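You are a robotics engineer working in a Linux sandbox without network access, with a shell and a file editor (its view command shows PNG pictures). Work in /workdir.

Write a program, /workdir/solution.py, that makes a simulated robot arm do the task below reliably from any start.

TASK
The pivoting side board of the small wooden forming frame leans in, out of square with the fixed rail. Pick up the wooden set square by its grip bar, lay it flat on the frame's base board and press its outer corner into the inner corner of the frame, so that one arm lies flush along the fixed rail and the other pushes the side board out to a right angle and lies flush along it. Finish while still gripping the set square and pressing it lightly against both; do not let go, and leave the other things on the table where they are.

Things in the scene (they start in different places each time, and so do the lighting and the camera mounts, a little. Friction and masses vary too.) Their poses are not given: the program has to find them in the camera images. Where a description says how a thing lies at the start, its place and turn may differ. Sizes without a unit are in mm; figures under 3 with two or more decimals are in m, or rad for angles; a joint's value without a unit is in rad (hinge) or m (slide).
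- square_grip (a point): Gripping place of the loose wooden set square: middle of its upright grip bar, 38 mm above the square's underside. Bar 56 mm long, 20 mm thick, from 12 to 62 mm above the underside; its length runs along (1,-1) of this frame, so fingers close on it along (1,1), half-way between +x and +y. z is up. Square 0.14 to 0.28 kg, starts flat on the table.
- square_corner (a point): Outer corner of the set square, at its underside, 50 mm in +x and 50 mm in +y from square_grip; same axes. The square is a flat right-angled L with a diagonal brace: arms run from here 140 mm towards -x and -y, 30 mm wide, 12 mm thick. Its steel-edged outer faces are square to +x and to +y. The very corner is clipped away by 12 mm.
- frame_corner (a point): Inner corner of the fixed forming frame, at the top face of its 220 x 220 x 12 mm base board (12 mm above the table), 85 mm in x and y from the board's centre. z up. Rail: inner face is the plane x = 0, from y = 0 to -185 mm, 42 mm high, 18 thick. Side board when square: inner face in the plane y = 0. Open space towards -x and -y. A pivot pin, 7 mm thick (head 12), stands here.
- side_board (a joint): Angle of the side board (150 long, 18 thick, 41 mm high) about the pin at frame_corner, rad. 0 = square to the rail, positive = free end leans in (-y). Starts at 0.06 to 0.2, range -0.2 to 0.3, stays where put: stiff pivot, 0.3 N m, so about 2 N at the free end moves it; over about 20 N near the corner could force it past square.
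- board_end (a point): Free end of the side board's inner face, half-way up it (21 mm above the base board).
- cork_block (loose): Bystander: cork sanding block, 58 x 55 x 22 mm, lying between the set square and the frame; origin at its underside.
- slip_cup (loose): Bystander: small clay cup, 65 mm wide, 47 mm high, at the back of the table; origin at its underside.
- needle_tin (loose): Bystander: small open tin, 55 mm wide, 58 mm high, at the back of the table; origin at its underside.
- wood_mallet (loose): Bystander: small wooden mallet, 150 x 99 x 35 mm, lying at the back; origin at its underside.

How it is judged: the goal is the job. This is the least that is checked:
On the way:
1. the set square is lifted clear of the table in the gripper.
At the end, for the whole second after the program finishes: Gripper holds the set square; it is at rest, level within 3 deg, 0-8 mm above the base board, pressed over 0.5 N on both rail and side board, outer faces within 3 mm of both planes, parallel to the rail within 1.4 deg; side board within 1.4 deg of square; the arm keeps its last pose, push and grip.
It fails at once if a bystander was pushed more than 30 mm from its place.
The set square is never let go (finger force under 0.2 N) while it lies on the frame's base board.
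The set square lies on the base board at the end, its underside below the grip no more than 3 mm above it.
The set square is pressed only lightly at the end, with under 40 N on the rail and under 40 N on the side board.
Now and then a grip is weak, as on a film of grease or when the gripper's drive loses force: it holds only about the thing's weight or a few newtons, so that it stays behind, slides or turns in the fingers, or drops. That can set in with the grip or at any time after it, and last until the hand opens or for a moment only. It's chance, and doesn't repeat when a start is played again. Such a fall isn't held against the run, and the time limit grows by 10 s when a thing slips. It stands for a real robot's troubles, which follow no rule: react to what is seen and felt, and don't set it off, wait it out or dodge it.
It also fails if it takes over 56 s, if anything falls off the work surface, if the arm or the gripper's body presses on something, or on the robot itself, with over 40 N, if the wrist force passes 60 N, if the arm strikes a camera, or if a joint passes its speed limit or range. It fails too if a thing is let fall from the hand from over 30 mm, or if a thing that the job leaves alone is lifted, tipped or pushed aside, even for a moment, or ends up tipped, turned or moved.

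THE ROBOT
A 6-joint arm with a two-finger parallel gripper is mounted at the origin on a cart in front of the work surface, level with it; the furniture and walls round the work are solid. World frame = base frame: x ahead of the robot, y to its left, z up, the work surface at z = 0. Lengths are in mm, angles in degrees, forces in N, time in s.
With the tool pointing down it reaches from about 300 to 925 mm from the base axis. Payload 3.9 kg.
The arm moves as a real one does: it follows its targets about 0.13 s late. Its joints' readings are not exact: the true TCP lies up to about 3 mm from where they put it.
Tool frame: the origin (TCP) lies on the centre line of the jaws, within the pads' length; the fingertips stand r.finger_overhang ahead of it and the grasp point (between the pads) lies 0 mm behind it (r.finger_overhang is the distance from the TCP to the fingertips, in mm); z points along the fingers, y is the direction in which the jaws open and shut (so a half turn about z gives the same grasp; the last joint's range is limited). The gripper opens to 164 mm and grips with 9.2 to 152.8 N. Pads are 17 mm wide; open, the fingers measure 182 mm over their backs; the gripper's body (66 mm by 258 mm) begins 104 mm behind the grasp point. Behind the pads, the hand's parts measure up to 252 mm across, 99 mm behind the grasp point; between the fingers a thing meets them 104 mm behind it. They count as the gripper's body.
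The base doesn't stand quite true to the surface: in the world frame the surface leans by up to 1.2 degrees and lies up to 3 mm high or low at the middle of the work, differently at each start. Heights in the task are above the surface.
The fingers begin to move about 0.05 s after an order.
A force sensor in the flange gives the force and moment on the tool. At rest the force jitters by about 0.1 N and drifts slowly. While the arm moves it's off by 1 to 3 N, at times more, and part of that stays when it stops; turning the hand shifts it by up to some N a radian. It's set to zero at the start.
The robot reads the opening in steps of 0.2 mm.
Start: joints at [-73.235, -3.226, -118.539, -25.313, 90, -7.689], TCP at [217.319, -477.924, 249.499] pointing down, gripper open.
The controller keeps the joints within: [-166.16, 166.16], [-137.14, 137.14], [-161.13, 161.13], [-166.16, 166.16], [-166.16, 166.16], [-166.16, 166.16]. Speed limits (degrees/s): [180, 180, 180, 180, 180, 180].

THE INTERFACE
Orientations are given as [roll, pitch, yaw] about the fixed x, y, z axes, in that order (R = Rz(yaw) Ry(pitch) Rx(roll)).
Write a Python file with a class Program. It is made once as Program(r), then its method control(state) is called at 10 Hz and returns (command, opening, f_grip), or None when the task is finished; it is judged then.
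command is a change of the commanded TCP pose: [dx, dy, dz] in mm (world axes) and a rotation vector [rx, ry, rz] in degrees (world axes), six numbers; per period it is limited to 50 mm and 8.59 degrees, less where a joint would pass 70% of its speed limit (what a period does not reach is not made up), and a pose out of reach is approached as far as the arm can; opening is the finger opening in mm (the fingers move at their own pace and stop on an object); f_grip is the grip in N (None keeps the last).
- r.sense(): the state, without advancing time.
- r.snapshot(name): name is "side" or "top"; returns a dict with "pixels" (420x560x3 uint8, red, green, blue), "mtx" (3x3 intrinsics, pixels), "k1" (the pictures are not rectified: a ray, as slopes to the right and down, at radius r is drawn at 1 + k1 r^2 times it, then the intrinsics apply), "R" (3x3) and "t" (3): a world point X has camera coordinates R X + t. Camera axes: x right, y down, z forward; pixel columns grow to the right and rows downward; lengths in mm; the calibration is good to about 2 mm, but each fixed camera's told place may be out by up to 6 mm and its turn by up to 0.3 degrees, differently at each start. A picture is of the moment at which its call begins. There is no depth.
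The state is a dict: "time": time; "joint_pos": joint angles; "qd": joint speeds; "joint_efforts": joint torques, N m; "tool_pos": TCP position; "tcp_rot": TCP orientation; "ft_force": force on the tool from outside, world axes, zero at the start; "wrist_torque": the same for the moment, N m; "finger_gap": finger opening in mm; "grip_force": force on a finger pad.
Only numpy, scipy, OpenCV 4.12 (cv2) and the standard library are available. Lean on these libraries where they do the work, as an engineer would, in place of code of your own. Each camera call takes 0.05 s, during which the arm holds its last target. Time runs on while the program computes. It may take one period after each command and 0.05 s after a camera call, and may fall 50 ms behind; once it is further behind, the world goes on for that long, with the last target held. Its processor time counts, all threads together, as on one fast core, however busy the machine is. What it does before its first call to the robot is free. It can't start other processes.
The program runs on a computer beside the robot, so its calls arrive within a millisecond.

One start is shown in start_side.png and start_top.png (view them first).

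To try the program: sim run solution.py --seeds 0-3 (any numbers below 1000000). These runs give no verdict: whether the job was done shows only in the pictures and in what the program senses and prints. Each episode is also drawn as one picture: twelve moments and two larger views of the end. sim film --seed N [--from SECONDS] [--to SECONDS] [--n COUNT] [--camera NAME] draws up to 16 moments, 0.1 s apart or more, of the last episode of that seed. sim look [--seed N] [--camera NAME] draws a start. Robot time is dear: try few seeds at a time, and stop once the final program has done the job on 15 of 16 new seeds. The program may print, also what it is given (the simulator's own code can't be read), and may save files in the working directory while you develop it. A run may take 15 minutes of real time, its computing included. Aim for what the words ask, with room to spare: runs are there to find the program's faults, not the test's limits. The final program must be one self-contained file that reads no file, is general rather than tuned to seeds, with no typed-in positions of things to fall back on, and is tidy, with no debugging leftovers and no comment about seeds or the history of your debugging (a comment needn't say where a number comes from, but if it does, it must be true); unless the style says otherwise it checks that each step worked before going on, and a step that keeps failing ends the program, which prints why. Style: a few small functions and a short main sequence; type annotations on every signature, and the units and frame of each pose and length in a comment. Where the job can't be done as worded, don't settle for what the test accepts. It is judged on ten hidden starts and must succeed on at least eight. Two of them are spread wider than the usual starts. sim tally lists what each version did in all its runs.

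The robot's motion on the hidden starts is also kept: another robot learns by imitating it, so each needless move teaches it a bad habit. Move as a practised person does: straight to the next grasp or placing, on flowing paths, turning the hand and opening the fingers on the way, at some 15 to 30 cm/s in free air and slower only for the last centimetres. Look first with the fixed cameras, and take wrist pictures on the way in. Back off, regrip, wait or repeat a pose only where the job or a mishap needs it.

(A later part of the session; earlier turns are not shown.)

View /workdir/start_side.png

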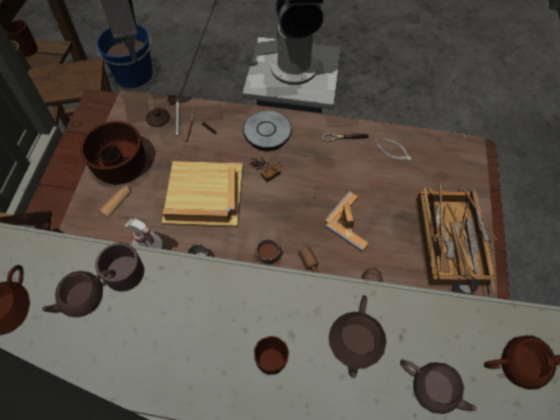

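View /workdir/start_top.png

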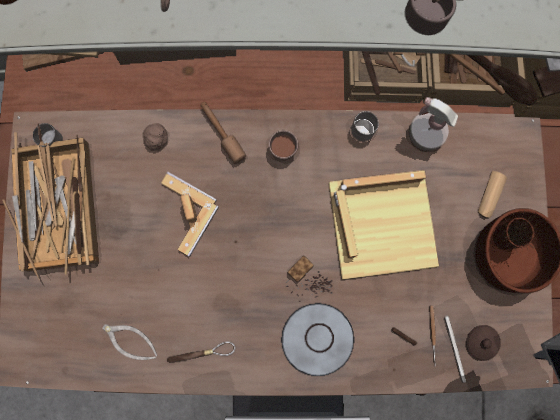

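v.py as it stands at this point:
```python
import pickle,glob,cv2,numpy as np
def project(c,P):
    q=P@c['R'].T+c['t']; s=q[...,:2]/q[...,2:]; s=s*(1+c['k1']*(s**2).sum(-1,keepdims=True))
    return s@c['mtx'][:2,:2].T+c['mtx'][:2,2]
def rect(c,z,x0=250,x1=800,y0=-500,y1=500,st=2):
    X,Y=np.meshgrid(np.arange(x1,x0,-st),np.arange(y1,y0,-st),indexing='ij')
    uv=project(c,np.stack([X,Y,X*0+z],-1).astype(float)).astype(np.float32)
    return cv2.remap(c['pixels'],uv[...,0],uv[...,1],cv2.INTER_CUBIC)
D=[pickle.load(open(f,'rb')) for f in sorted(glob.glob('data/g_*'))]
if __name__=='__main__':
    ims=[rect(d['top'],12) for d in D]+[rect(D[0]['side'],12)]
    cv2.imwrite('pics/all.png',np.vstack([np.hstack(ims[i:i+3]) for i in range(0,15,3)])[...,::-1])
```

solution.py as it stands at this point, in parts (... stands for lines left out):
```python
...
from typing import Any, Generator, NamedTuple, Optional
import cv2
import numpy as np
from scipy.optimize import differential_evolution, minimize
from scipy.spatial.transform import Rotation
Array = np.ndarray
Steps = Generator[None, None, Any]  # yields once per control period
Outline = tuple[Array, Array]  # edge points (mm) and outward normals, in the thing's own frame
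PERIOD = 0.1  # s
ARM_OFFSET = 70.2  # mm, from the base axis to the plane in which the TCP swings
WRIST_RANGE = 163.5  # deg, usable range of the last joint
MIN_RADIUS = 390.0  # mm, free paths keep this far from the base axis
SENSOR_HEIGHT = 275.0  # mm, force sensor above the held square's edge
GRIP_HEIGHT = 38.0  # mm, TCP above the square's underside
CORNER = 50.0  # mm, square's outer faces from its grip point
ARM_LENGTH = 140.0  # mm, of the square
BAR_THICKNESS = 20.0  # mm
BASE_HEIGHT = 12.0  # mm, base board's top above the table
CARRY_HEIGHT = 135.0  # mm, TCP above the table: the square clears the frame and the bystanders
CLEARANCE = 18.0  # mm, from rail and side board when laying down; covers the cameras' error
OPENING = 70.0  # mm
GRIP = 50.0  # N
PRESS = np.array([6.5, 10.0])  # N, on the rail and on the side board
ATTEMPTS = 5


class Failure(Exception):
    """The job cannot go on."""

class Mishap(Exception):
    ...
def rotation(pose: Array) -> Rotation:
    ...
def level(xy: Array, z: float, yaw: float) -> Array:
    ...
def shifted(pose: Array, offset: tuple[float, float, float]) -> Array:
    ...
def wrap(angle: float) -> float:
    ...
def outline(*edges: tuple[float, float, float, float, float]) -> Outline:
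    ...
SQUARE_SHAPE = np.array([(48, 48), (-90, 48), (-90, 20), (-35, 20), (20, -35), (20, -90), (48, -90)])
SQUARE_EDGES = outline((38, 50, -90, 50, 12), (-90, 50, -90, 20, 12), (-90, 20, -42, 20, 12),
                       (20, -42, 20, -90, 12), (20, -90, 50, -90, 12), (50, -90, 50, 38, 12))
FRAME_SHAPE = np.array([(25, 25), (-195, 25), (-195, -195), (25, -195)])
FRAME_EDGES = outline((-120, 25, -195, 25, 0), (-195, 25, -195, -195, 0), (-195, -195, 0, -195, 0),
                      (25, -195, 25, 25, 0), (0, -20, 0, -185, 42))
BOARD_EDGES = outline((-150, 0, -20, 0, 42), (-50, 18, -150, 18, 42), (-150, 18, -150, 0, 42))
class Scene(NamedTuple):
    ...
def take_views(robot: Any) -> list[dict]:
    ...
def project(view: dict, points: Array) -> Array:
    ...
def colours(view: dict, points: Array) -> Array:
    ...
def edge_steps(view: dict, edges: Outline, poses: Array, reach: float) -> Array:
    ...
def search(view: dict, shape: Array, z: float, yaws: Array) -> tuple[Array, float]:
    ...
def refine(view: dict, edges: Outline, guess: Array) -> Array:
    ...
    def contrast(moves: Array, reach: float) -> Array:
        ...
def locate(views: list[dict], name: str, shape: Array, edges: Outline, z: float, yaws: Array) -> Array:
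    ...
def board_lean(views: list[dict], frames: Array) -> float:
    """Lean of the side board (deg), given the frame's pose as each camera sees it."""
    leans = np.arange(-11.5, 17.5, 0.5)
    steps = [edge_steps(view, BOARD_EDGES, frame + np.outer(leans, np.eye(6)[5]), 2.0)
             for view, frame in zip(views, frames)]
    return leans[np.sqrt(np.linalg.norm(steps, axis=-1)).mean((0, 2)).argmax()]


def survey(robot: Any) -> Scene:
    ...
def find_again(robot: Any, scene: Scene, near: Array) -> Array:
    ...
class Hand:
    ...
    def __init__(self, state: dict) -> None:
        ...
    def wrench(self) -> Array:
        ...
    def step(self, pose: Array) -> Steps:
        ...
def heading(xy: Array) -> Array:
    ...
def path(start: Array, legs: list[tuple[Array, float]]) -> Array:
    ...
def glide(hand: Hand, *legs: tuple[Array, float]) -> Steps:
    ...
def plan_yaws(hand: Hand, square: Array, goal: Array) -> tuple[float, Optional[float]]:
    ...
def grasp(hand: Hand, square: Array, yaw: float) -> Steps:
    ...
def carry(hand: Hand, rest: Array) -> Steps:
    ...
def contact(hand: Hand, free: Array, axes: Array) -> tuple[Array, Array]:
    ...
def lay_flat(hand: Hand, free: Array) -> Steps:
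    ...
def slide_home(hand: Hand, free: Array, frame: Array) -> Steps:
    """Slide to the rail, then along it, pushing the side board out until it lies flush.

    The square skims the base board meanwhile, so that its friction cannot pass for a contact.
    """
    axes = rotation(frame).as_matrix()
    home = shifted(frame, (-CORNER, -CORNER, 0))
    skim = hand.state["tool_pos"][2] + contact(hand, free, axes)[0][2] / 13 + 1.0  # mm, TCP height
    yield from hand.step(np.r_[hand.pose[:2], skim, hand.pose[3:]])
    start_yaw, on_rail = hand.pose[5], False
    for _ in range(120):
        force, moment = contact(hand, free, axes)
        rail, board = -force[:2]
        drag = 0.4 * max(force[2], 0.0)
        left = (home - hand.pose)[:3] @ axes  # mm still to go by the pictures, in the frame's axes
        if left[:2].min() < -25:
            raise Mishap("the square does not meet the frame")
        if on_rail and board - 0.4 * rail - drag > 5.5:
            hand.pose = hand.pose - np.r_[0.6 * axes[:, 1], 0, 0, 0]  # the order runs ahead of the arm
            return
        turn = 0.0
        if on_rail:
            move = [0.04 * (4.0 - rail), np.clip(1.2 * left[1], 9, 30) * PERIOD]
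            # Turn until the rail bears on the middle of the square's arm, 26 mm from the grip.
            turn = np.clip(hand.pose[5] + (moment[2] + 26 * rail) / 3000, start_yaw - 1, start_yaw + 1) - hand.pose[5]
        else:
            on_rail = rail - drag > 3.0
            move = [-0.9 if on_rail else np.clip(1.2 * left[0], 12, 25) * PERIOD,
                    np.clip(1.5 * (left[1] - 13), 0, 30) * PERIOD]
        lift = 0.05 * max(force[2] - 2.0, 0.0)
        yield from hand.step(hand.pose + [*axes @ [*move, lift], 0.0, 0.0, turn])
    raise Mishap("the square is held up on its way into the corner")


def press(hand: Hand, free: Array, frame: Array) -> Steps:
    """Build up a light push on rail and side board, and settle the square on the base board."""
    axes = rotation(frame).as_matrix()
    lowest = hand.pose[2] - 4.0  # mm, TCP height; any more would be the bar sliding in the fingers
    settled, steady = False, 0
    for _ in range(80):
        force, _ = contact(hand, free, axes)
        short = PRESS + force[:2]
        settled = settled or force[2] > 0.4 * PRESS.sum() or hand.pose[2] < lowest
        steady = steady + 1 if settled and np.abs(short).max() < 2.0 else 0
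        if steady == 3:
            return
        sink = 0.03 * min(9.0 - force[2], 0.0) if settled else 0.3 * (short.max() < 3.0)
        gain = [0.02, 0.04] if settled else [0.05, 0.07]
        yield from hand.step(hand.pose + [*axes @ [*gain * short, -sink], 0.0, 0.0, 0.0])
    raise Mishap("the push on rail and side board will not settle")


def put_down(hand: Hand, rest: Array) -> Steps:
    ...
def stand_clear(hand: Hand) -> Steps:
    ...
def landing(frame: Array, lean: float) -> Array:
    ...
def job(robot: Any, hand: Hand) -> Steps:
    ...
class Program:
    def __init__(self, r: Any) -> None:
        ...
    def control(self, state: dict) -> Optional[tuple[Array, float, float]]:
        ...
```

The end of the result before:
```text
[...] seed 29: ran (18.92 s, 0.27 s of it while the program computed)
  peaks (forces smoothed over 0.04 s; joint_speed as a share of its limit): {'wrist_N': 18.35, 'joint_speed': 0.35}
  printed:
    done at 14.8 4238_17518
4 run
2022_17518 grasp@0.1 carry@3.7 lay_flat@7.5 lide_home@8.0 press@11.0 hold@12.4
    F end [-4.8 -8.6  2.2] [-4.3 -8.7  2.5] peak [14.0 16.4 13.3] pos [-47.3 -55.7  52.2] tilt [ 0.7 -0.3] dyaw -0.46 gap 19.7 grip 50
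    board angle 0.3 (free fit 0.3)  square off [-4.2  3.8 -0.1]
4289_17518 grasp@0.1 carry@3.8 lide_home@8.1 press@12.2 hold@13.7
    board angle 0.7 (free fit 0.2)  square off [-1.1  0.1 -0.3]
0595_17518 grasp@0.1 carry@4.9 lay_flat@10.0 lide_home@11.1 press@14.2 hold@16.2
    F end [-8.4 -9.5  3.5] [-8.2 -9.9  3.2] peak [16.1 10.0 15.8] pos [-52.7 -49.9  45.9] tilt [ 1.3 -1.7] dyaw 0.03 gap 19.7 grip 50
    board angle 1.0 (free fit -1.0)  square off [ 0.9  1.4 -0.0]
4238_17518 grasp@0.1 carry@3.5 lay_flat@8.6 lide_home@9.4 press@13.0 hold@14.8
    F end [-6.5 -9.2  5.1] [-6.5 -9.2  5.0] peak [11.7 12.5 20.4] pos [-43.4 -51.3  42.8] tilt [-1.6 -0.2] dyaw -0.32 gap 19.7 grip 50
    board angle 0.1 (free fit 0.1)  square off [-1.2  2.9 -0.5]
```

```bash
cd /workdir; python3 an.py t 2022 7.4 12.6 | cut -c1-150; python3 an.py t 4289 8 13.9| cut -c1-150;  python3 an.py t 4238 8.4 9.8| cut -c1-150; python3 an.py t 4238 12 15| cut -c1-150
```

View /workdir/pics/z.png

```text
7.4 carry [-67.5 -95.9  49.9] [0.00 0.00 -0.09] e [ 0.2 -0.3  3.6] F [ 0.1  0.4 -1.4] M [5 9 1] 19.7 50.0
7.5 lay_flat [-67.6 -96.0  51.0] [0.09 -0.18 -0.09] e [ 0.4 -0.2  1.1] F [-1.3 -1.3  2.4] M [-181  155   16] 19.7 50.0
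7.6 lay_flat [-67.7 -96.1  50.8] [0.26 -0.28 -0.09] e [1.0 0.3 1.1] F [-1.8 -1.5  7.3] M [-53 441  60] 19.7 50.0
7.7 lay_flat [-67.7 -96.2  50.4] [0.44 -0.34 -0.09] e [0.9 0.4 1.5] F [ 0.7 -0.0  3.8] M [ 206 -142  -59] 19.7 50.0
7.8 lay_flat [-67.7 -96.3  50.1] [0.54 -0.33 -0.09] e [0.4 0.4 1.5] F [0.8 0.0 4.3] M [ 83 -94 -45] 19.7 50.0
7.9 lay_flat [-67.6 -96.4  50.0] [0.73 -0.31 -0.09] e [0.4 0.4 1.5] F [ 0.1 -0.9  7.3] M [-52 145 -23] 19.7 50.0
8.0 slide_home [-67.6 -96.4  53.4] [0.73 -0.31 -0.09] e [ 0.5  0.4 -2.0] F [-2.6 -2.2 11.8] M [-345  857   23] 19.7 50.0
8.1 slide_home [-65.4 -93.4  53.4] [0.73 -0.31 -0.09] e [-1.7 -2.6 -2.0] F [0.8 0.8 2.3] M [232 -51 -40] 19.7 50.0
8.2 slide_home [-63.5 -90.4  53.4] [0.73 -0.31 -0.09] e [-4.6 -6.2 -1.8] F [-0.9  0.2 -0.1] M [ 56  50 -20] 19.7 50.0
8.3 slide_home [-61.8 -87.4  53.4] [0.73 -0.31 -0.09] e [-4.7 -7.8 -0.9] F [-0.5  0.5 -1.8] M [-75  20 -12] 19.7 50.0
8.4 slide_home [-60.4 -84.4  53.4] [0.73 -0.31 -0.09] e [-3.7 -7.7  0.1] F [ 0.4 -0.0 -1.8] M [-31  -6  -2] 19.7 50.0
8.5 slide_home [-59.0 -81.4  53.4] [0.73 -0.31 -0.09] e [-3.1 -7.5  0.3] F [-0.2 -0.7 -2.1] M [-15   2   0] 19.7 50.0
8.6 slide_home [-57.8 -78.9  53.4] [0.73 -0.31 -0.09] e [-2.7 -6.9  0.4] F [ 0.2 -0.1 -2.3] M [-15  -4   0] 19.7 50.0
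8.7 slide_home [-56.6 -76.7  53.4] [0.73 -0.31 -0.09] e [-2.6 -5.9  0.4] F [ 0.1 -0.4 -1.9] M [ 0  4 -6] 19.7 50.0
8.8 slide_home [-55.4 -74.9  53.4] [0.73 -0.31 -0.09] e [-2.5 -5.1  0.4] F [-0.9 -1.1 -1.4] M [-428   58  139] 19.7 50.0
8.9 slide_home [-54.2 -73.3  53.4] [0.73 -0.31 -0.09] e [-2.7 -4.6  0.2] F [-1.2 -2.7 -1.6] M [-660  137  200] 19.7 50.0
9.0 slide_home [-53.0 -72.0  53.4] [0.73 -0.31 -0.09] e [-2.6 -3.9  0.3] F [-0.7 -2.3 -1.8] M [-634  117  206] 19.7 50.0
9.1 slide_home [-51.8 -70.9  53.4] [0.73 -0.31 -0.09] e [-2.5 -3.3  0.4] F [-0.4 -1.9 -1.5] M [-646   43  185] 19.7 50.0
9.2 slide_home [-50.6 -69.9  53.4] [0.73 -0.31 -0.09] e [-2.5 -2.9  0.4] F [-0.2 -2.5 -2.0] M [-636   66  187] 19.7 50.0
9.3 slide_home [-49.4 -69.1  53.4] [0.73 -0.31 -0.09] e [-2.4 -2.4  0.5] F [-0.9 -2.2 -2.1] M [-639   56  185] 19.7 50.0
9.4 slide_home [-48.2 -68.4  53.4] [0.73 -0.31 -0.09] e [-2.5 -2.1  0.5] F [-0.5 -2.5 -1.8] M [-643   78  189] 19.7 50.0
9.5 slide_home [-47.0 -67.8  53.4] [0.73 -0.31 -0.09] e [-2.5 -1.9  0.4] F [-0.5 -2.4 -2.0] M [-660   72  194] 19.7 50.0
9.6 slide_home [-45.8 -67.3  53.4] [0.73 -0.31 -0.09] e [-2.5 -1.6  0.4] F [-2.5 -2.1 -1.0] M [-721  683   11] 19.7 50.0
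9.7 slide_home [-46.7 -66.9  53.4] [0.73 -0.31 -0.09] e [-1.1 -1.7 -0.1] F [-6.4 -2.6 -1.1] M [-908 1767 -327] 19.7 50.0
9.8 slide_home [-46.9 -65.1  53.4] [0.73 -0.31 -0.18] e [-0.7 -3.0 -0.5] F [-7.7 -3.3 -1.2] M [-1062  2156  -498] 19.7 50.1
9.9 slide_home [-47.0 -63.4  53.4] [0.73 -0.31 -0.27] e [-0.6 -4.0 -0.5] F [-6.1 -3.9 -2.4] M [-1000  1585  -421] 19.7 50.1
10.0 slide_home [-47.0 -62.0  53.4] [0.73 -0.31 -0.32] e [-0.6 -4.0 -0.4] F [-5.3 -2.9 -2.0] M [-958 1455 -284] 19.7 50.0
10.1 slide_home [-47.1 -60.7  53.4] [0.73 -0.31 -0.34] e [-0.6 -3.6 -0.3] F [-4.8 -2.8 -2.1] M [-911 1308 -192] 19.7 50.0
10.2 slide_home [-47.1 -59.6  53.4] [0.73 -0.31 -0.35] e [-0.6 -3.2 -0.2] F [-3.9 -3.0 -2.3] M [-892 1202 -141] 19.7 50.0
10.3 slide_home [-47.1 -58.6  53.4] [0.73 -0.31 -0.36] e [-0.6 -2.9 -0.2] F [-4.6 -3.3 -2.3] M [-892 1218 -144] 19.7 50.0
10.4 slide_home [-47.1 -57.7  53.4] [0.73 -0.31 -0.38] e [-0.5 -2.6 -0.1] F [-4.5 -2.8 -2.2] M [-897 1226 -167] 19.7 50.0
10.5 slide_home [-47.1 -56.8  53.4] [0.73 -0.31 -0.39] e [-0.5 -2.5 -0.1] F [-4.0 -2.7 -1.9] M [-879 1180 -141] 19.7 50.0
10.6 slide_home [-47.2 -55.9  53.4] [0.73 -0.31 -0.40] e [-0.4 -2.4 -0.0] F [-4.6 -3.4 -2.2] M [-882 1213 -152] 19.7 50.0
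10.7 slide_home [-47.2 -55.0  53.4] [0.73 -0.31 -0.41] e [-0.4 -2.4  0.0] F [-4.1 -3.1 -2.3] M [-869 1180 -137] 19.7 50.0
10.8 slide_home [-47.2 -54.1  53.4] [0.73 -0.31 -0.42] e [-0.3 -2.3  0.1] F [-4.6 -3.3 -2.0] M [-896 1218 -165] 19.7 50.0
10.9 slide_home [-47.2 -53.2  53.4] [0.73 -0.31 -0.46] e [-0.2 -2.8 -0.0] F [-4.0 -5.6 -1.1] M [-1584  1278  -231] 19.7 50.0
11.0 press [-47.1 -53.8  53.1] [0.73 -0.31 -0.46] e [-0.1 -2.0  0.1] F [-4.7 -8.8 -0.6] M [-2281  1412  -324] 19.7 50.0
11.1 press [-47.1 -53.8  52.8] [0.73 -0.31 -0.46] e [-0.2 -1.8  0.2] F [ -6.1 -10.3   1.1] M [-2866  1803  -282] 19.7 50.0
11.2 press [-47.0 -53.8  52.5] [0.73 -0.31 -0.46] e [-0.2 -1.9  0.3] F [-4.1 -9.0  0.6] M [-2469  1230  -271] 19.7 50.0
11.3 press [-46.9 -53.7  52.2] [0.73 -0.31 -0.46] e [-0.3 -1.9  0.3] F [-4.3 -9.3  1.5] M [-2618  1315  -263] 19.7 50.0
11.4 press [-47.0 -53.8  52.2] [0.73 -0.31 -0.46] e [-0.2 -1.9  0.0] F [ -8.5 -12.6   6.3] M [-3339  2360  -277] 19.7 50.0
11.5 press [-47.1 -54.1  52.3] [0.73 -0.31 -0.46] e [-0.1 -1.7 -0.2] F [-12.7 -15.8  11.9] M [-4071  3499  -277] 19.7 50.0
11.6 press [-47.3 -54.3  52.5] [0.73 -0.31 -0.46] e [ 0.1 -1.4 -0.3] F [-13.8 -16.1  11.9] M [-4201  3716  -256] 19.7 50.0
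11.7 press [-47.4 -54.6  52.6] [0.73 -0.31 -0.46] e [ 0.2 -1.1 -0.4] F [-13.6 -16.3  11.7] M [-4238  3768  -261] 19.7 50.0
11.8 press [-47.5 -54.8  52.7] [0.73 -0.31 -0.46] e [ 0.3 -0.9 -0.5] F [-12.9 -15.8  11.2] M [-4056  3502  -263] 19.7 50.0
11.9 press [-47.6 -54.9  52.7] [0.73 -0.31 -0.46] e [ 0.3 -0.8 -0.5] F [ -8.2 -12.1   5.6] M [-3220  2227  -276] 19.7 50.0
12.0 press [-47.6 -54.9  52.7] [0.73 -0.31 -0.46] e [ 0.3 -0.8 -0.4] F [-5.5 -8.9  2.3] M [-2511  1573  -274] 19.7 50.0
12.1 press [-47.5 -54.8  52.7] [0.73 -0.31 -0.46] e [ 0.3 -0.9 -0.4] F [-4.2 -8.4  1.0] M [-2290  1339  -266] 19.7 50.0
12.2 press [-47.5 -54.8  52.7] [0.73 -0.31 -0.46] e [ 0.2 -1.0 -0.5] F [-4.3 -8.3  1.0] M [-2286  1329  -278] 19.7 50.0
12.3 press [-47.4 -54.7  52.7] [0.73 -0.31 -0.46] e [ 0.2 -1.0 -0.4] F [-4.3 -8.6  0.9] M [-2287  1320  -258] 19.7 50.0
12.4 hold [-47.4 -54.7  52.7] [0.73 -0.31 -0.46] e [ 0.2 -1.0 -0.4] F [-4.6 -8.4  0.8] M [-2282  1334  -278] 19.7 50.0
12.5 hold [-47.4 -54.7  52.7] [0.73 -0.31 -0.46] e [ 0.2 -1.0 -0.4] F [-4.4 -8.2  1.0] M [-2279  1324  -273] 19.7 50.0
8.0 carry [-69.9 -85.6  45.0] [0.00 0.00 0.03] e [ 0.1 -0.4  3.6] F [ 0.3  0.5 -2.4] M [ 10  26 -20] 19.7 49.9
8.1 slide_home [-69.9 -85.6  50.9] [0.00 0.00 0.03] e [ 1.3 -0.1 -2.5] F [-5.4 -0.7 17.6] M [-486 1619  -39] 19.7 50.0
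8.2 slide_home [-67.7 -82.6  51.2] [0.00 0.00 0.03] e [-0.3 -3.0 -2.8] F [3.9 1.0 6.2] M [   4 -596  -21] 19.7 50.0
8.3 slide_home [-65.8 -80.0  51.2] [0.00 0.00 0.03] e [-4.6 -5.8 -2.5] F [-1.1 -0.3 -2.7] M [-69 176 -17] 19.7 49.9
8.4 slide_home [-64.2 -77.8  51.2] [0.00 0.00 0.03] e [-4.8 -5.9 -1.1] F [-0.6  0.2 -2.4] M [10 44 -3] 19.7 49.9
8.5 slide_home [-62.7 -75.9  51.2] [0.00 0.00 0.03] e [-3.7 -5.1  0.4] F [ 0.4 -0.1 -2.5] M [ 39 -30 -12] 19.7 49.9
8.6 slide_home [-61.4 -74.3  51.2] [0.00 0.00 0.03] e [-3.2 -4.4  0.6] F [ 0.2  0.3 -2.9] M [24 -3  0] 19.7 49.9
8.7 slide_home [-60.2 -73.0  51.2] [0.00 0.00 0.03] e [-2.9 -3.8  0.5] F [-0.5  0.6 -2.3] M [ 31  10 -20] 19.7 49.9
8.8 slide_home [-59.0 -71.9  51.2] [0.00 0.00 0.03] e [-2.7 -3.3  0.5] F [-0.4 -0.5 -2.8] M [45  5  2] 19.7 49.9
8.9 slide_home [-57.8 -70.9  51.2] [0.00 0.00 0.03] e [-2.6 -2.9  0.5] F [-0.3 -0.1 -3.2] M [36  0 -4] 19.7 49.9
9.0 slide_home [-56.6 -70.0  51.2] [0.00 0.00 0.03] e [-2.6 -2.5  0.5] F [ 0.0 -0.2 -2.6] M [25  8  7] 19.7 49.9
9.1 slide_home [-55.4 -69.3  51.2] [0.00 0.00 0.03] e [-2.6 -2.2  0.4] F [-0.6  0.1 -2.6] M [31  6  2] 19.7 49.9
9.2 slide_home [-54.2 -68.7  51.2] [0.00 0.00 0.03] e [-2.6 -1.9  0.5] F [-0.2  0.4 -2.9] M [24 12 -7] 19.7 49.9
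9.3 slide_home [-53.0 -68.2  51.2] [0.00 0.00 0.03] e [-2.5 -1.7  0.4] F [-0.5 -0.2 -2.5] M [30  9  0] 19.7 49.9
9.4 slide_home [-51.8 -67.8  51.2] [0.00 0.00 0.03] e [-2.6 -1.5  0.4] F [-0.1 -0.1 -2.3] M [28 26 -3] 19.7 49.9
9.5 slide_home [-50.6 -67.4  51.2] [0.00 0.00 0.03] e [-2.6 -1.3  0.4] F [ 0.1  0.8 -2.6] M [ 26   2 -18] 19.7 49.9
9.6 slide_home [-49.4 -67.1  51.2] [0.00 0.00 0.03] e [-2.6 -1.2  0.4] F [-0.1  0.6 -2.5] M [ 23  11 -18] 19.7 49.9
9.7 slide_home [-48.2 -66.9  51.2] [0.00 0.00 0.03] e [-2.6 -1.1  0.4] F [-0.1  0.5 -2.5] M [ 18  19 -25] 19.7 49.9
9.8 slide_home [-47.0 -66.6  51.2] [0.00 0.00 0.03] e [-2.6 -1.0  0.5] F [-0.2  0.3 -2.5] M [ 28   5 -24] 19.7 49.9
9.9 slide_home [-47.9 -66.4  51.2] [0.00 0.00 0.03] e [-1.0 -0.9  0.1] F [-4.6  0.4 -2.1] M [   4 1173   61] 19.7 49.9
10.0 slide_home [-48.0 -64.8  51.2] [0.00 0.00 0.12] e [-0.7 -2.5 -0.4] F [-6.8 -0.6 -1.8] M [-136 1954   45] 19.7 49.9
10.1 slide_home [-48.0 -63.3  51.2] [0.00 0.00 0.18] e [-0.7 -3.6 -0.4] F [-4.4 -1.0 -2.6] M [-244 1254   21] 19.7 49.9
10.2 slide_home [-48.1 -62.0  51.2] [0.00 0.00 0.24] e [-0.6 -3.7 -0.3] F [-5.7 -1.3 -3.1] M [-311 1679  -17] 19.7 50.0
10.3 slide_home [-48.2 -60.8  51.2] [0.00 0.00 0.27] e [-0.6 -3.3 -0.2] F [-5.4 -1.2 -2.4] M [-281 1581  -74] 19.7 50.0
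10.4 slide_home [-48.3 -59.8  51.2] [0.00 0.00 0.29] e [-0.6 -3.1 -0.2] F [-5.0 -1.1 -2.5] M [-257 1503 -129] 19.7 50.0
10.5 slide_home [-48.3 -58.9  51.2] [0.00 0.00 0.28] e [-0.5 -2.7 -0.1] F [-4.8 -0.9 -2.5] M [-260 1429 -182] 19.7 50.0
10.6 slide_home [-48.3 -58.0  51.2] [0.00 0.00 0.27] e [-0.4 -2.6 -0.0] F [-4.8 -0.7 -2.7] M [-261 1462 -199] 19.7 50.0
10.7 slide_home [-48.4 -57.1  51.2] [0.00 0.00 0.27] e [-0.4 -2.9 -0.1] F [-5.2 -2.8 -2.0] M [-887 1590 -193] 19.7 50.0
10.8 slide_home [-48.5 -56.2  51.2] [0.00 0.00 0.27] e [-0.4 -3.1 -0.1] F [-4.8 -2.9 -2.8] M [-896 1486 -156] 19.7 50.0
10.9 slide_home [-48.5 -55.3  51.2] [0.00 0.00 0.27] e [-0.3 -3.1 -0.1] F [-4.8 -3.2 -2.1] M [-877 1404 -152] 19.7 50.0
11.0 slide_home [-48.5 -54.4  51.2] [0.00 0.00 0.28] e [-0.3 -3.1 -0.1] F [-4.8 -2.5 -2.4] M [-875 1360 -155] 19.7 50.0
11.1 slide_home [-48.6 -53.5  51.2] [0.00 0.00 0.28] e [-0.3 -3.1 -0.1] F [-4.1 -2.9 -2.6] M [-860 1301 -145] 19.7 50.0
11.2 slide_home [-48.6 -52.6  51.2] [0.00 0.00 0.28] e [-0.3 -3.1 -0.1] F [-4.0 -2.9 -2.7] M [-861 1261 -151] 19.7 50.0
11.3 slide_home [-48.6 -51.7  51.2] [0.00 0.00 0.28] e [-0.3 -3.1 -0.0] F [-3.8 -3.4 -3.1] M [-855 1218 -148] 19.7 50.0
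11.4 slide_home [-48.6 -50.8  51.2] [0.00 0.00 0.28] e [-0.2 -3.1  0.0] F [-4.1 -3.8 -3.1] M [-862 1203 -135] 19.7 50.0
11.5 slide_home [-48.6 -49.9  51.2] [0.00 0.00 0.29] e [-0.3 -3.1 -0.0] F [-4.2 -3.3 -2.8] M [-873 1207 -127] 19.7 50.0
11.6 slide_home [-48.7 -49.0  51.2] [0.00 0.00 0.29] e [-0.2 -3.1  0.0] F [-4.1 -3.1 -2.5] M [-865 1207 -133] 19.7 50.0
11.7 slide_home [-48.7 -48.1  51.2] [0.00 0.00 0.30] e [-0.3 -3.1  0.0] F [-4.2 -3.0 -2.8] M [-840 1195 -122] 19.7 50.0
11.8 slide_home [-48.7 -47.2  51.2] [0.00 0.00 0.31] e [-0.2 -3.1  0.0] F [-4.0 -3.1 -2.7] M [-852 1165 -122] 19.7 50.0
11.9 slide_home [-48.7 -46.3  51.2] [0.00 0.00 0.31] e [-0.2 -3.1  0.0] F [-4.0 -3.3 -3.1] M [-867 1170 -145] 19.7 50.0
12.0 slide_home [-48.7 -45.4  51.2] [0.00 0.00 0.31] e [-0.2 -3.1  0.0] F [-3.7 -3.3 -2.8] M [-873 1156 -152] 19.7 50.0
12.1 slide_home [-48.8 -44.5  51.2] [0.00 0.00 0.31] e [-0.1 -3.6 -0.0] F [-5.3 -6.1 -1.5] M [-1708  1528  -178] 19.7 50.0
12.2 press [-48.8 -45.1  50.9] [0.00 0.00 0.31] e [-0.1 -2.9  0.1] F [-5.7 -8.5 -1.2] M [-2415  1679  -180] 19.7 50.0
12.3 press [-48.8 -45.1  50.6] [0.00 0.00 0.31] e [-0.1 -2.8  0.3] F [-6.3 -9.6 -0.6] M [-2787  1789  -178] 19.7 50.0
12.4 press [-48.7 -45.1  50.3] [0.00 0.00 0.31] e [-0.3 -2.8  0.4] F [-3.9 -8.9 -0.6] M [-2541  1123  -190] 19.7 50.0
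12.5 press [-48.6 -45.1  50.0] [0.00 0.00 0.31] e [-0.3 -2.8  0.4] F [-4.4 -9.3 -0.4] M [-2626  1358  -171] 19.7 50.0
12.6 press [-48.5 -45.1  49.7] [0.00 0.00 0.31] e [-0.4 -2.7  0.4] F [-5.2 -9.5  0.2] M [-2666  1499  -174] 19.7 50.0
12.7 press [-48.5 -45.2  49.4] [0.00 0.00 0.31] e [-0.4 -2.7  0.3] F [-5.8 -9.6  0.5] M [-2742  1646  -184] 19.7 50.0
12.8 press [-48.5 -45.2  49.1] [0.00 0.00 0.31] e [-0.4 -2.6  0.3] F [-6.6 -9.8  0.6] M [-2799  1871  -164] 19.7 50.0
12.9 press [-48.6 -45.3  48.8] [0.00 0.00 0.31] e [-0.3 -2.5  0.3] F [ -7.3 -10.4   0.5] M [-2875  2150  -169] 19.7 50.0
13.0 press [-48.7 -45.4  48.5] [0.00 0.00 0.31] e [-0.1 -2.4  0.3] F [ -8.9 -10.7   0.8] M [-2967  2512  -173] 19.7 50.0
13.1 press [-48.9 -45.5  48.5] [0.00 0.00 0.31] e [ 0.0 -2.3  0.1] F [-13.2 -12.0   5.2] M [-3334  3620  -215] 19.7 50.0
13.2 press [-49.0 -45.7  48.5] [0.00 0.00 0.31] e [ 0.1 -2.2 -0.0] F [-13.7 -12.6   6.9] M [-3403  3811  -206] 19.7 50.0
13.3 press [-49.1 -45.8  48.5] [0.00 0.00 0.31] e [ 0.2 -2.1  0.0] F [-11.3 -11.8   4.3] M [-3163  3138  -204] 19.7 50.0
13.4 press [-49.2 -45.9  48.5] [0.00 0.00 0.31] e [ 0.3 -2.0  0.0] F [ -8.9 -10.9   2.2] M [-2959  2536  -190] 19.7 50.0
13.5 press [-49.2 -45.9  48.5] [0.00 0.00 0.31] e [ 0.3 -2.0  0.0] F [ -7.8 -10.4   1.1] M [-2784  2181  -195] 19.7 50.0
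13.6 press [-49.2 -46.0  48.5] [0.00 0.00 0.31] e [ 0.4 -1.9  0.1] F [-6.7 -9.7  0.2] M [-2686  1970  -202] 19.7 50.0
13.7 hold [-49.2 -46.0  48.5] [0.00 0.00 0.31] e [ 0.3 -1.9  0.0] F [-6.4 -9.5 -0.1] M [-2607  1835  -197] 19.7 50.0
13.8 hold [-49.2 -46.0  48.5] [0.00 0.00 0.31] e [ 0.3 -1.9  0.0] F [-5.9 -9.3  0.0] M [-2592  1776  -188] 19.7 50.0
8.4 carry [-67.4 -82.7  43.5] [0.00 0.00 179.97] e [ 0.2 -0.3  3.6] F [ -7.5 -10.3  -2.0] M [103 -48 236] 19.7 49.8
8.5 carry [-67.4 -82.7  42.1] [0.00 0.00 179.97] e [ 0.3 -0.3  3.7] F [-8.6 -9.7  0.6] M [-18  71 174] 19.7 49.8
8.6 lay_flat [-67.5 -82.5  44.0] [-0.20 -0.04 179.97] e [ 0.8 -0.3  0.9] F [-10.2  -8.5   5.9] M [-225  392   54] 19.7 49.8
8.7 lay_flat [-67.5 -82.4  43.7] [-0.39 -0.07 179.97] e [ 1.0 -0.3  0.6] F [-10.0  -9.8   7.5] M [-608  412   33] 19.7 49.9
8.8 lay_flat [-67.5 -82.3  43.3] [-0.59 -0.10 179.97] e [ 0.9 -0.4  0.9] F [-8.8 -9.6  6.3] M [-558   60  116] 19.7 49.9
8.9 lay_flat [-67.6 -82.2  42.9] [-0.79 -0.13 179.97] e [ 0.7 -0.6  1.3] F [ -6.8 -10.1   4.1] M [-475 -415  277] 19.7 49.8
9.0 lay_flat [-67.6 -82.0  42.4] [-0.97 -0.21 179.97] e [ 0.5 -0.7  1.7] F [ -6.3 -10.9   3.0] M [-374 -581  356] 19.7 49.8
9.1 lay_flat [-67.7 -81.9  42.0] [-1.16 -0.26 179.97] e [ 0.2 -0.7  1.6] F [-5.9 -9.7  4.2] M [-272 -732  406] 19.7 49.8
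9.2 lay_flat [-67.7 -81.8  41.8] [-1.36 -0.21 179.97] e [ 0.2 -0.7  1.5] F [ -8.7 -10.4   9.9] M [-695  407  351] 19.7 49.9
9.3 lay_flat [-67.6 -81.7  42.1] [-1.55 -0.16 179.97] e [ 0.4 -0.7  1.1] F [-12.9 -12.4  18.6] M [-1126  1517   268] 19.7 49.9
9.4 slide_home [-67.6 -81.7  45.5] [-1.55 -0.16 179.97] e [ 0.5 -0.6 -2.3] F [-11.6 -12.6  14.8] M [-1031  1212   241] 19.7 49.9
9.5 slide_home [-65.4 -78.8  45.6] [-1.55 -0.16 179.97] e [-1.8 -3.5 -2.4] F [ -5.9 -10.6   3.1] M [-175 -514  277] 19.7 49.8
9.6 slide_home [-63.5 -76.3  45.6] [-1.55 -0.16 179.97] e [-4.9 -5.4 -2.0] F [ -7.9 -10.9  -2.0] M [ 85  47 232] 19.7 49.9
9.7 slide_home [-61.8 -74.3  45.6] [-1.55 -0.16 179.97] e [-4.8 -5.4 -0.7] F [ -8.3 -10.5  -1.8] M [163 -27 237] 19.7 49.9
12.0 slide_home [-43.4 -55.8  45.6] [-1.55 -0.16 179.79] e [-0.3 -3.6 -0.2] F [-11.6 -13.4  -2.5] M [-687 1134   62] 19.7 49.9
12.1 slide_home [-43.4 -54.9  45.6] [-1.55 -0.16 179.77] e [-0.3 -3.4 -0.1] F [-11.7 -13.4  -2.7] M [-678 1103   71] 19.7 49.9
12.2 slide_home [-43.4 -54.0  45.6] [-1.55 -0.16 179.76] e [-0.2 -3.3 -0.1] F [-11.5 -13.6  -2.4] M [-690 1096   90] 19.7 49.9
12.3 slide_home [-43.4 -53.1  45.6] [-1.55 -0.16 179.75] e [-0.2 -3.3 -0.0] F [-11.7 -13.6  -2.7] M [-691 1105   83] 19.7 49.9
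12.4 slide_home [-43.4 -52.2  45.6] [-1.55 -0.16 179.74] e [-0.2 -3.3 -0.0] F [-11.8 -13.9  -2.4] M [-682 1087   84] 19.7 49.9
12.5 slide_home [-43.4 -51.3  45.6] [-1.55 -0.16 179.74] e [-0.2 -3.3 -0.0] F [-11.9 -13.2  -1.9] M [-676 1104  102] 19.7 49.9
12.6 slide_home [-43.4 -50.4  45.6] [-1.55 -0.16 179.73] e [-0.1 -3.2  0.0] F [-11.9 -14.0  -2.2] M [-693 1100   88] 19.7 49.9
12.7 slide_home [-43.4 -49.5  45.6] [-1.55 -0.16 179.72] e [-0.1 -3.2  0.0] F [-11.6 -13.8  -2.4] M [-678 1072   95] 19.7 49.9
12.8 slide_home [-43.4 -48.6  45.6] [-1.55 -0.16 179.71] e [-0.1 -3.2  0.1] F [-11.2 -14.2  -2.3] M [-694 1107   79] 19.7 49.9
12.9 slide_home [-43.4 -47.7  45.6] [-1.55 -0.16 179.68] e [-0.0 -3.6  0.0] F [-12.1 -17.5  -0.9] M [-1646  1289    23] 19.7 49.9
13.0 press [-43.4 -48.4  45.3] [-1.55 -0.16 179.68] e [-0.0 -2.9  0.2] F [-14.2 -20.9   1.0] M [-2465  1725    30] 19.7 49.9
13.1 press [-43.5 -48.4  45.0] [-1.55 -0.16 179.68] e [ 0.0 -2.7  0.4] F [-14.7 -21.2   1.8] M [-2818  1874    55] 19.7 49.9
13.2 press [-43.3 -48.5  44.7] [-1.55 -0.16 179.68] e [-0.1 -2.7  0.5] F [-11.5 -21.0   0.9] M [-2568  1072    81] 19.7 49.9
13.3 press [-43.3 -48.5  44.4] [-1.55 -0.16 179.68] e [-0.1 -2.6  0.5] F [-12.9 -21.5   1.6] M [-2698  1451    63] 19.7 49.9
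13.4 press [-43.2 -48.6  44.1] [-1.55 -0.16 179.68] e [-0.2 -2.6  0.5] F [-13.3 -21.4   1.3] M [-2795  1625    66] 19.7 49.9
13.5 press [-43.3 -48.7  43.8] [-1.55 -0.16 179.68] e [-0.2 -2.5  0.5] F [-14.4 -21.8   1.7] M [-2853  1847    48] 19.7 49.9
13.6 press [-43.3 -48.8  43.5] [-1.55 -0.16 179.68] e [-0.1 -2.3  0.5] F [-15.5 -22.1   1.9] M [-2963  2143    45] 19.7 49.9
13.7 press [-43.5 -49.0  43.2] [-1.55 -0.16 179.68] e [ 0.1 -2.2  0.5] F [-17.5 -22.6   2.2] M [-3101  2558    12] 19.7 49.9
13.8 press [-43.7 -49.1  42.9] [-1.55 -0.16 179.68] e [ 0.3 -2.0  0.5] F [-17.8 -22.4   2.0] M [-3126  2709     7] 19.7 49.9
13.9 press [-43.8 -49.3  42.6] [-1.55 -0.16 179.68] e [ 0.5 -1.9  0.7] F [-16.9 -22.5   1.7] M [-3079  2434    13] 19.7 49.9
14.0 press [-43.9 -49.4  42.3] [-1.55 -0.16 179.68] e [ 0.5 -1.8  0.8] F [-15.7 -22.2   1.7] M [-2965  2195    33] 19.7 49.9
14.1 press [-44.1 -49.6  42.0] [-1.55 -0.16 179.68] e [ 0.6 -1.6  0.9] F [-16.9 -22.7   3.6] M [-2979  2446    33] 19.7 49.9
14.2 press [-44.2 -49.7  42.0] [-1.55 -0.16 179.68] e [ 0.7 -1.5  0.9] F [-19.0 -22.9   6.7] M [-2982  2897     9] 19.7 49.9
14.3 press [-44.3 -49.8  42.0] [-1.55 -0.16 179.68] e [ 0.8 -1.5  0.8] F [-19.5 -22.1   8.2] M [-2773  3034    16] 19.7 49.9
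14.4 press [-44.4 -49.8  42.0] [-1.55 -0.16 179.68] e [ 0.9 -1.5  0.7] F [-17.7 -20.9   6.0] M [-2434  2551    18] 19.7 49.9
14.5 press [-44.4 -49.8  42.0] [-1.55 -0.16 179.68] e [ 0.9 -1.5  0.7] F [-16.1 -20.5   4.9] M [-2285  2143    39] 19.7 49.9
14.6 press [-44.4 -49.8  42.0] [-1.55 -0.16 179.68] e [ 1.0 -1.5  0.8] F [-15.1 -20.2   3.9] M [-2185  1889    41] 19.7 49.9
14.7 press [-44.4 -49.8  42.0] [-1.55 -0.16 179.68] e [ 1.0 -1.5  0.8] F [-14.5 -19.7   3.6] M [-2145  1743    46] 19.7 49.9
14.8 hold [-44.4 -49.8  42.0] [-1.55 -0.16 179.68] e [ 1.0 -1.5  0.8] F [-14.3 -19.6   3.3] M [-2119  1692    48] 19.7 49.9
14.9 hold [-44.4 -49.8  42.0] [-1.55 -0.16 179.68] e [ 1.0 -1.5  0.8] F [-14.2 -19.9   3.0] M [-2110  1676    50] 19.7 49.9
```

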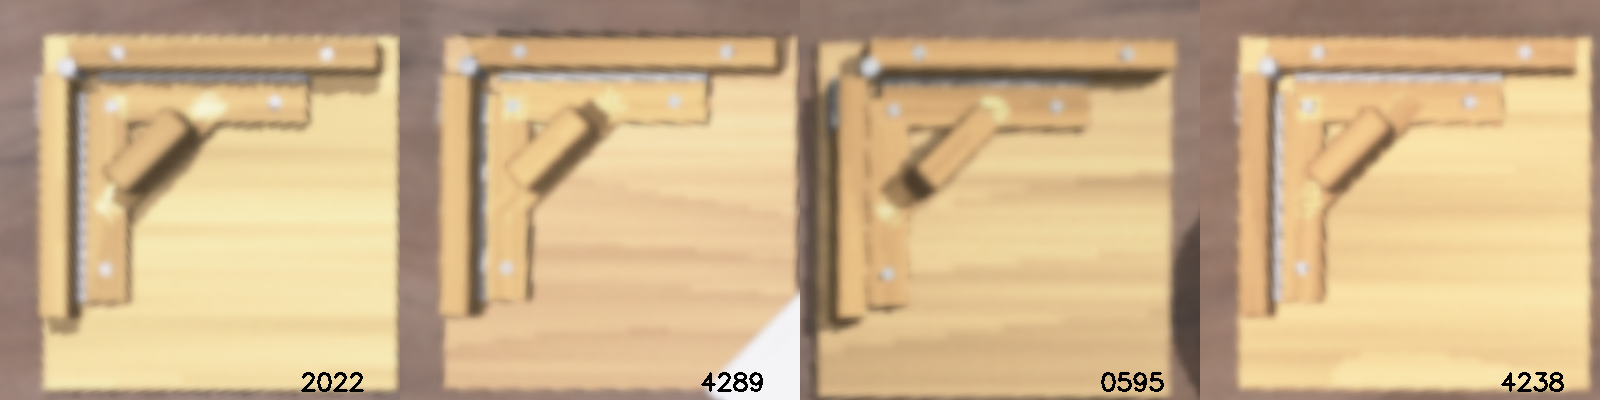

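```bash
cd /workdir; python3 - <<'E'
s=open('solution.py').read()
s=s.replace("[0][2] / 13 + 1.0","[0][2] / 25 + 0.8").replace("hand.pose[2] - 4.0","hand.pose[2] - 5.0")
s=s.replace("force[2] > 0.4 * PRESS.sum() or","force[2] > -0.32 * force[:2].sum() > 2.0 or").replace("[6.5, 10.0]","[6.5, 9.5]")
s=s.replace("np.arange(-11.5, 17.5, 0.5)","np.arange(2.0, 17.5, 0.5)")
open('solution.py','w').write(s)
w=open('wrap.txt').read()
w=w.replace("            c=s.p.control(st)\n","            c=s.p.control(FAKE(s,st) if FAKE else st)\n").replace("INJECT=None","INJECT=FAKE=None; QUICK=False")
w=w.replace("        s.k+=1;","        if QUICK: s.k=40\n        s.k+=1;")
open('wrap.txt','w').write(w)
E
cat > drop.txt <<'E'
def INJECT(s,st,c):
    if s.tag().endswith('carry'): s.inj['n']=s.inj.get('n',0)+1
    at=int(np.random.default_rng(int(s.id[:4])+SALT).integers(*SPAN))
    if s.inj.get('n',0)>=at and 'open' not in s.inj: s.inj['open']=0; print('DROP at',at)
    if 'open' in s.inj:
        s.inj['open']+=1
        if s.inj['open']<=2: return c[0],26,c[2]
    return c
def FAKE(s,st):
    k=s.inj.get('open',0)
    if k in(1,2): return dict(st,finger_gap=19.7,grip_force=50.)
    if k==3: return dict(st,finger_gap=5.,grip_force=0.)
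    return st
E
(cat solution.py wrap.txt drop.txt; echo "QUICK=True;SALT=0;SPAN=(5,26)") > dev.py; mkdir -p old; mv data/r_* old/; sim run dev.py --seeds 0-11 | grep -v drawn | tee drops.log | grep -v -e peaks -e printed -e Stopped
mkdir -p drops; mv data/r_* drops/
cat > v4.py <<'E'
from v import *
ims=[]
for f in sorted(glob.glob('drops/*')):
    log,pics=pickle.load(open(f,'rb'))
    p=[l for l in log if l[0]=='carry'][-1][1];x,y=p[:2]
    im=np.hstack([rect(pics[k][2],20,x-160,x+160,y-160,y+160,1.2) for k in(2,3)]); cv2.putText(im,f[8:12],(5,20),0,.6,(255,255,255),2);ims.append(im)
cv2.imwrite('pics/z.png',np.vstack([np.hstack(ims[i:i+3]) for i in range(0,len(ims),3)])[...,::-1])
E
python3 v4.py
```

View /workdir/pics/z.png

```text
seed 0: ran (9.22 s, 0.27 s of it while the program computed)
    DROP at 19
    Trying again: the square slipped out of the fingers.
    near [np.float64(540.9582848203343), np.float64(93.6208800455206), np.float64(135.0), np.float64(0.0), np.float64(0.0), np.float64(61.86173944198873)] -225.0
    done at 7.7 5028_17580
seed 1: ran (11.12 s, 0.27 s of it while the program computed)
    DROP at 24
    Trying again: the square slipped out of the fingers.
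    near [np.float64(585.810843341831), np.float64(-109.74025971868923), np.float64(88.74884173335188), np.float64(0.0), np.float64(0.0), np.float64(-31.91462907152554)] -45.0
    done at 9.6 0663_17580
seed 2: ran (9.62 s, 0.27 s of it while the program computed)
    DROP at 19
    Trying again: the square slipped out of the fingers.
    near [np.float64(543.2916629344306), np.float64(209.2607509026454), np.float64(115.42409876376863), np.float64(0.0), np.float64(0.0), np.float64(-56.5211929579327)] -45.0
    done at 8.1 2496_17580
seed 3: ran (9.82 s, 0.27 s of it while the program computed)
    DROP at 13
    Trying again: the square slipped out of the fingers.
    near [np.float64(605.165291053026), np.float64(-69.12745717395681), np.float64(135.0), np.float64(0.0), np.float64(0.0), np.float64(-38.48821959528335)] -45.00000000000001
    done at 8.3 1521_17580
seed 4: ran (8.22 s, 0.27 s of it while the program computed)
    DROP at 9
    Trying again: the square slipped out of the fingers.
    near [np.float64(547.083830723474), np.float64(-82.22742141010808), np.float64(135.0), np.float64(0.0), np.float64(0.0), np.float64(-66.24203076001052)] -405.0
    done at 6.7 4892_17591
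seed 5: ran (8.92 s, 0.28 s of it while the program computed)
    DROP at 7
    Trying again: the square slipped out of the fingers.
    near [np.float64(462.9201534464485), np.float64(182.40254778962787), np.float64(134.22222222222223), np.float64(0.0), np.float64(0.0), np.float64(-84.62591185357049)] -405.0
    done at 7.4 3110_17592
seed 6: ran (9.12 s, 0.28 s of it while the program computed)
    DROP at 22
    Trying again: the square slipped out of the fingers.
    near [np.float64(538.1463125693447), np.float64(27.305360348021196), np.float64(135.0), np.float64(0.0), np.float64(0.0), np.float64(34.36831758129209)] -225.0
    done at 7.6 0323_17593
seed 7: ran (10.03 s, 0.28 s of it while the program computed)
    DROP at 18
    Trying again: the square slipped out of the fingers.
    near [np.float64(594.52117379221), np.float64(-169.91885761341334), np.float64(122.07849278800333), np.float64(0.0), np.float64(0.0), np.float64(-54.08645299370071)] -405.0
    done at 8.5 9858_17593
seed 8: ran (8.83 s, 0.28 s of it while the program computed)
    DROP at 17
    Trying again: the square slipped out of the fingers.
    near [np.float64(532.8880325262778), np.float64(-49.69350622710436), np.float64(135.0), np.float64(0.0), np.float64(0.0), np.float64(-3.0092812072506776)] -225.00000000000003
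    done at 7.3 0731_17603
seed 9: stopped at 4.62 s: the program stopped with an error, or used up its computing time (4.62 s, 0.27 s of it while the program computed)
    Traceback (most recent call last):
      File "/workdir/dev.py", line 473, in control
        c=s.p.control(FAKE(s,st) if FAKE else st)
      File "/workdir/dev.py", line 444, in control
        next(self.steps)
        ~~~~^^^^^^^^^^^^
      File "/workdir/dev.py", line 421, in job
        free = yield from carry(hand, level(goal, BASE_HEIGHT + GRIP_HEIGHT, lay_yaw))
               ^^^^^^^^^^^^^^^^^^^^^^^^^^^^^^^^^^^^^^^^^^^^^^^^^^^^^^^^^^^^^^^^^^^^^^^
      File "/workdir/dev.py", line 294, in carry
        legs += [(shifted(rest, (0, 0, z)), speed) for z, speed in ((40, 130.0), (12, 45.0), (-25, 14.0))]
                  ~~~~~~~^^^^^^^^^^^^^^^^^
      File "/workdir/dev.py", line 59, in shifted
        return np.r_[pose[:3] + rotation(pose).apply(offset), pose[3:]]
                                ~~~~~~~~^^^^^^
      File "/workdir/dev.py", line 48, in rotation
        tilt, yaw = pose[..., 3:] * [1, 1, 0], pose[..., 3:] * [0, 0, 1]
                    ~~~~~~~~~~~~~~^~~~~~~~~~~
    TypeError: unsupported operand type(s) for *: 'NoneType' and 'int'
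seed 10: ran (7.52 s, 0.28 s of it while the program computed)
    DROP at 6
    Trying again: the square slipped out of the fingers.
    near [np.float64(475.00364895614905), np.float64(-219.34724927925973), np.float64(130.66666666666666), np.float64(0.0), np.float64(0.0), np.float64(-52.71380257585475)] -404.99999999999994
    done at 6.0 1007_17606
seed 11: ran (7.84 s, 0.29 s of it while the program computed)
    DROP at 9
    Trying again: the square slipped out of the fingers.
    near [np.float64(470.05660403006283), np.float64(-90.37988535876862), np.float64(135.0), np.float64(0.0), np.float64(0.0), np.float64(32.93883312169389)] -225.00000000000006
    done at 6.3 0301_17607
12 run
Traceback (most recent call last):
  File "/workdir/v4.py", line 7, in <module>
    cv2.imwrite('pics/z.png',np.vstack([np.hstack(ims[i:i+3]) for i in range(0,len(ims),3)])[...,::-1])
                             ~~~~~~~~~^^^^^^^^^^^^^^^^^^^^^^^^^^^^^^^^^^^^^^^^^^^^^^^^^^^^^^
ValueError: all the input array dimensions except for the concatenation axis must match exactly, but along dimension 1, the array at index 0 has size 1602 and the array at index 3 has size 1068
```

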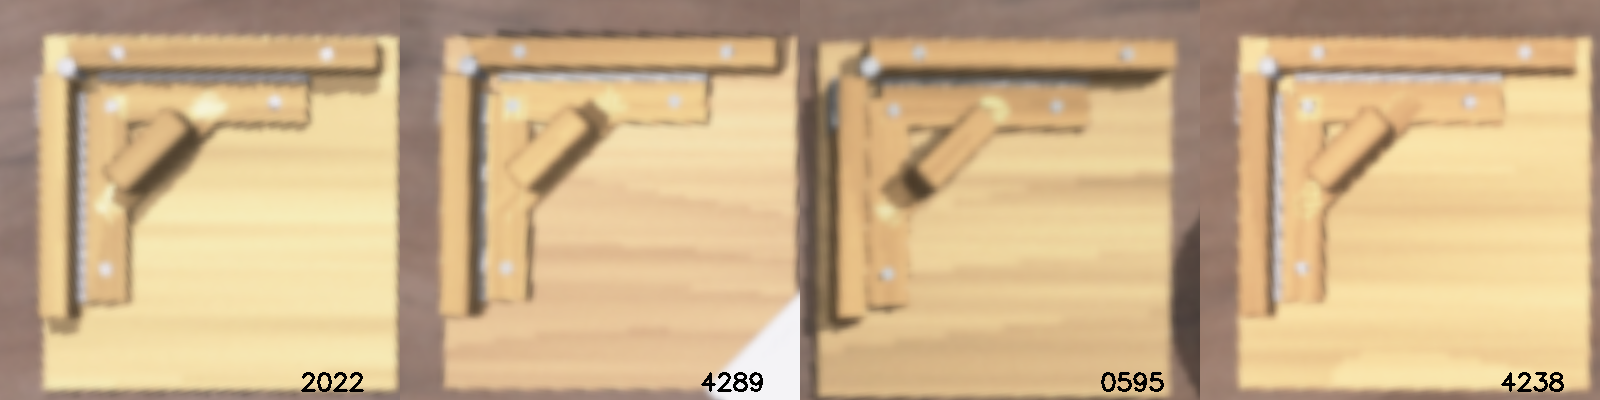

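```bash
cd /workdir; sed -i 's/^cv2.imwrite/while len(ims)%3: ims.append(ims[0]*0)\ncv2.imwrite/' v4.py; python3 v4.py
```

View /workdir/pics/z.png

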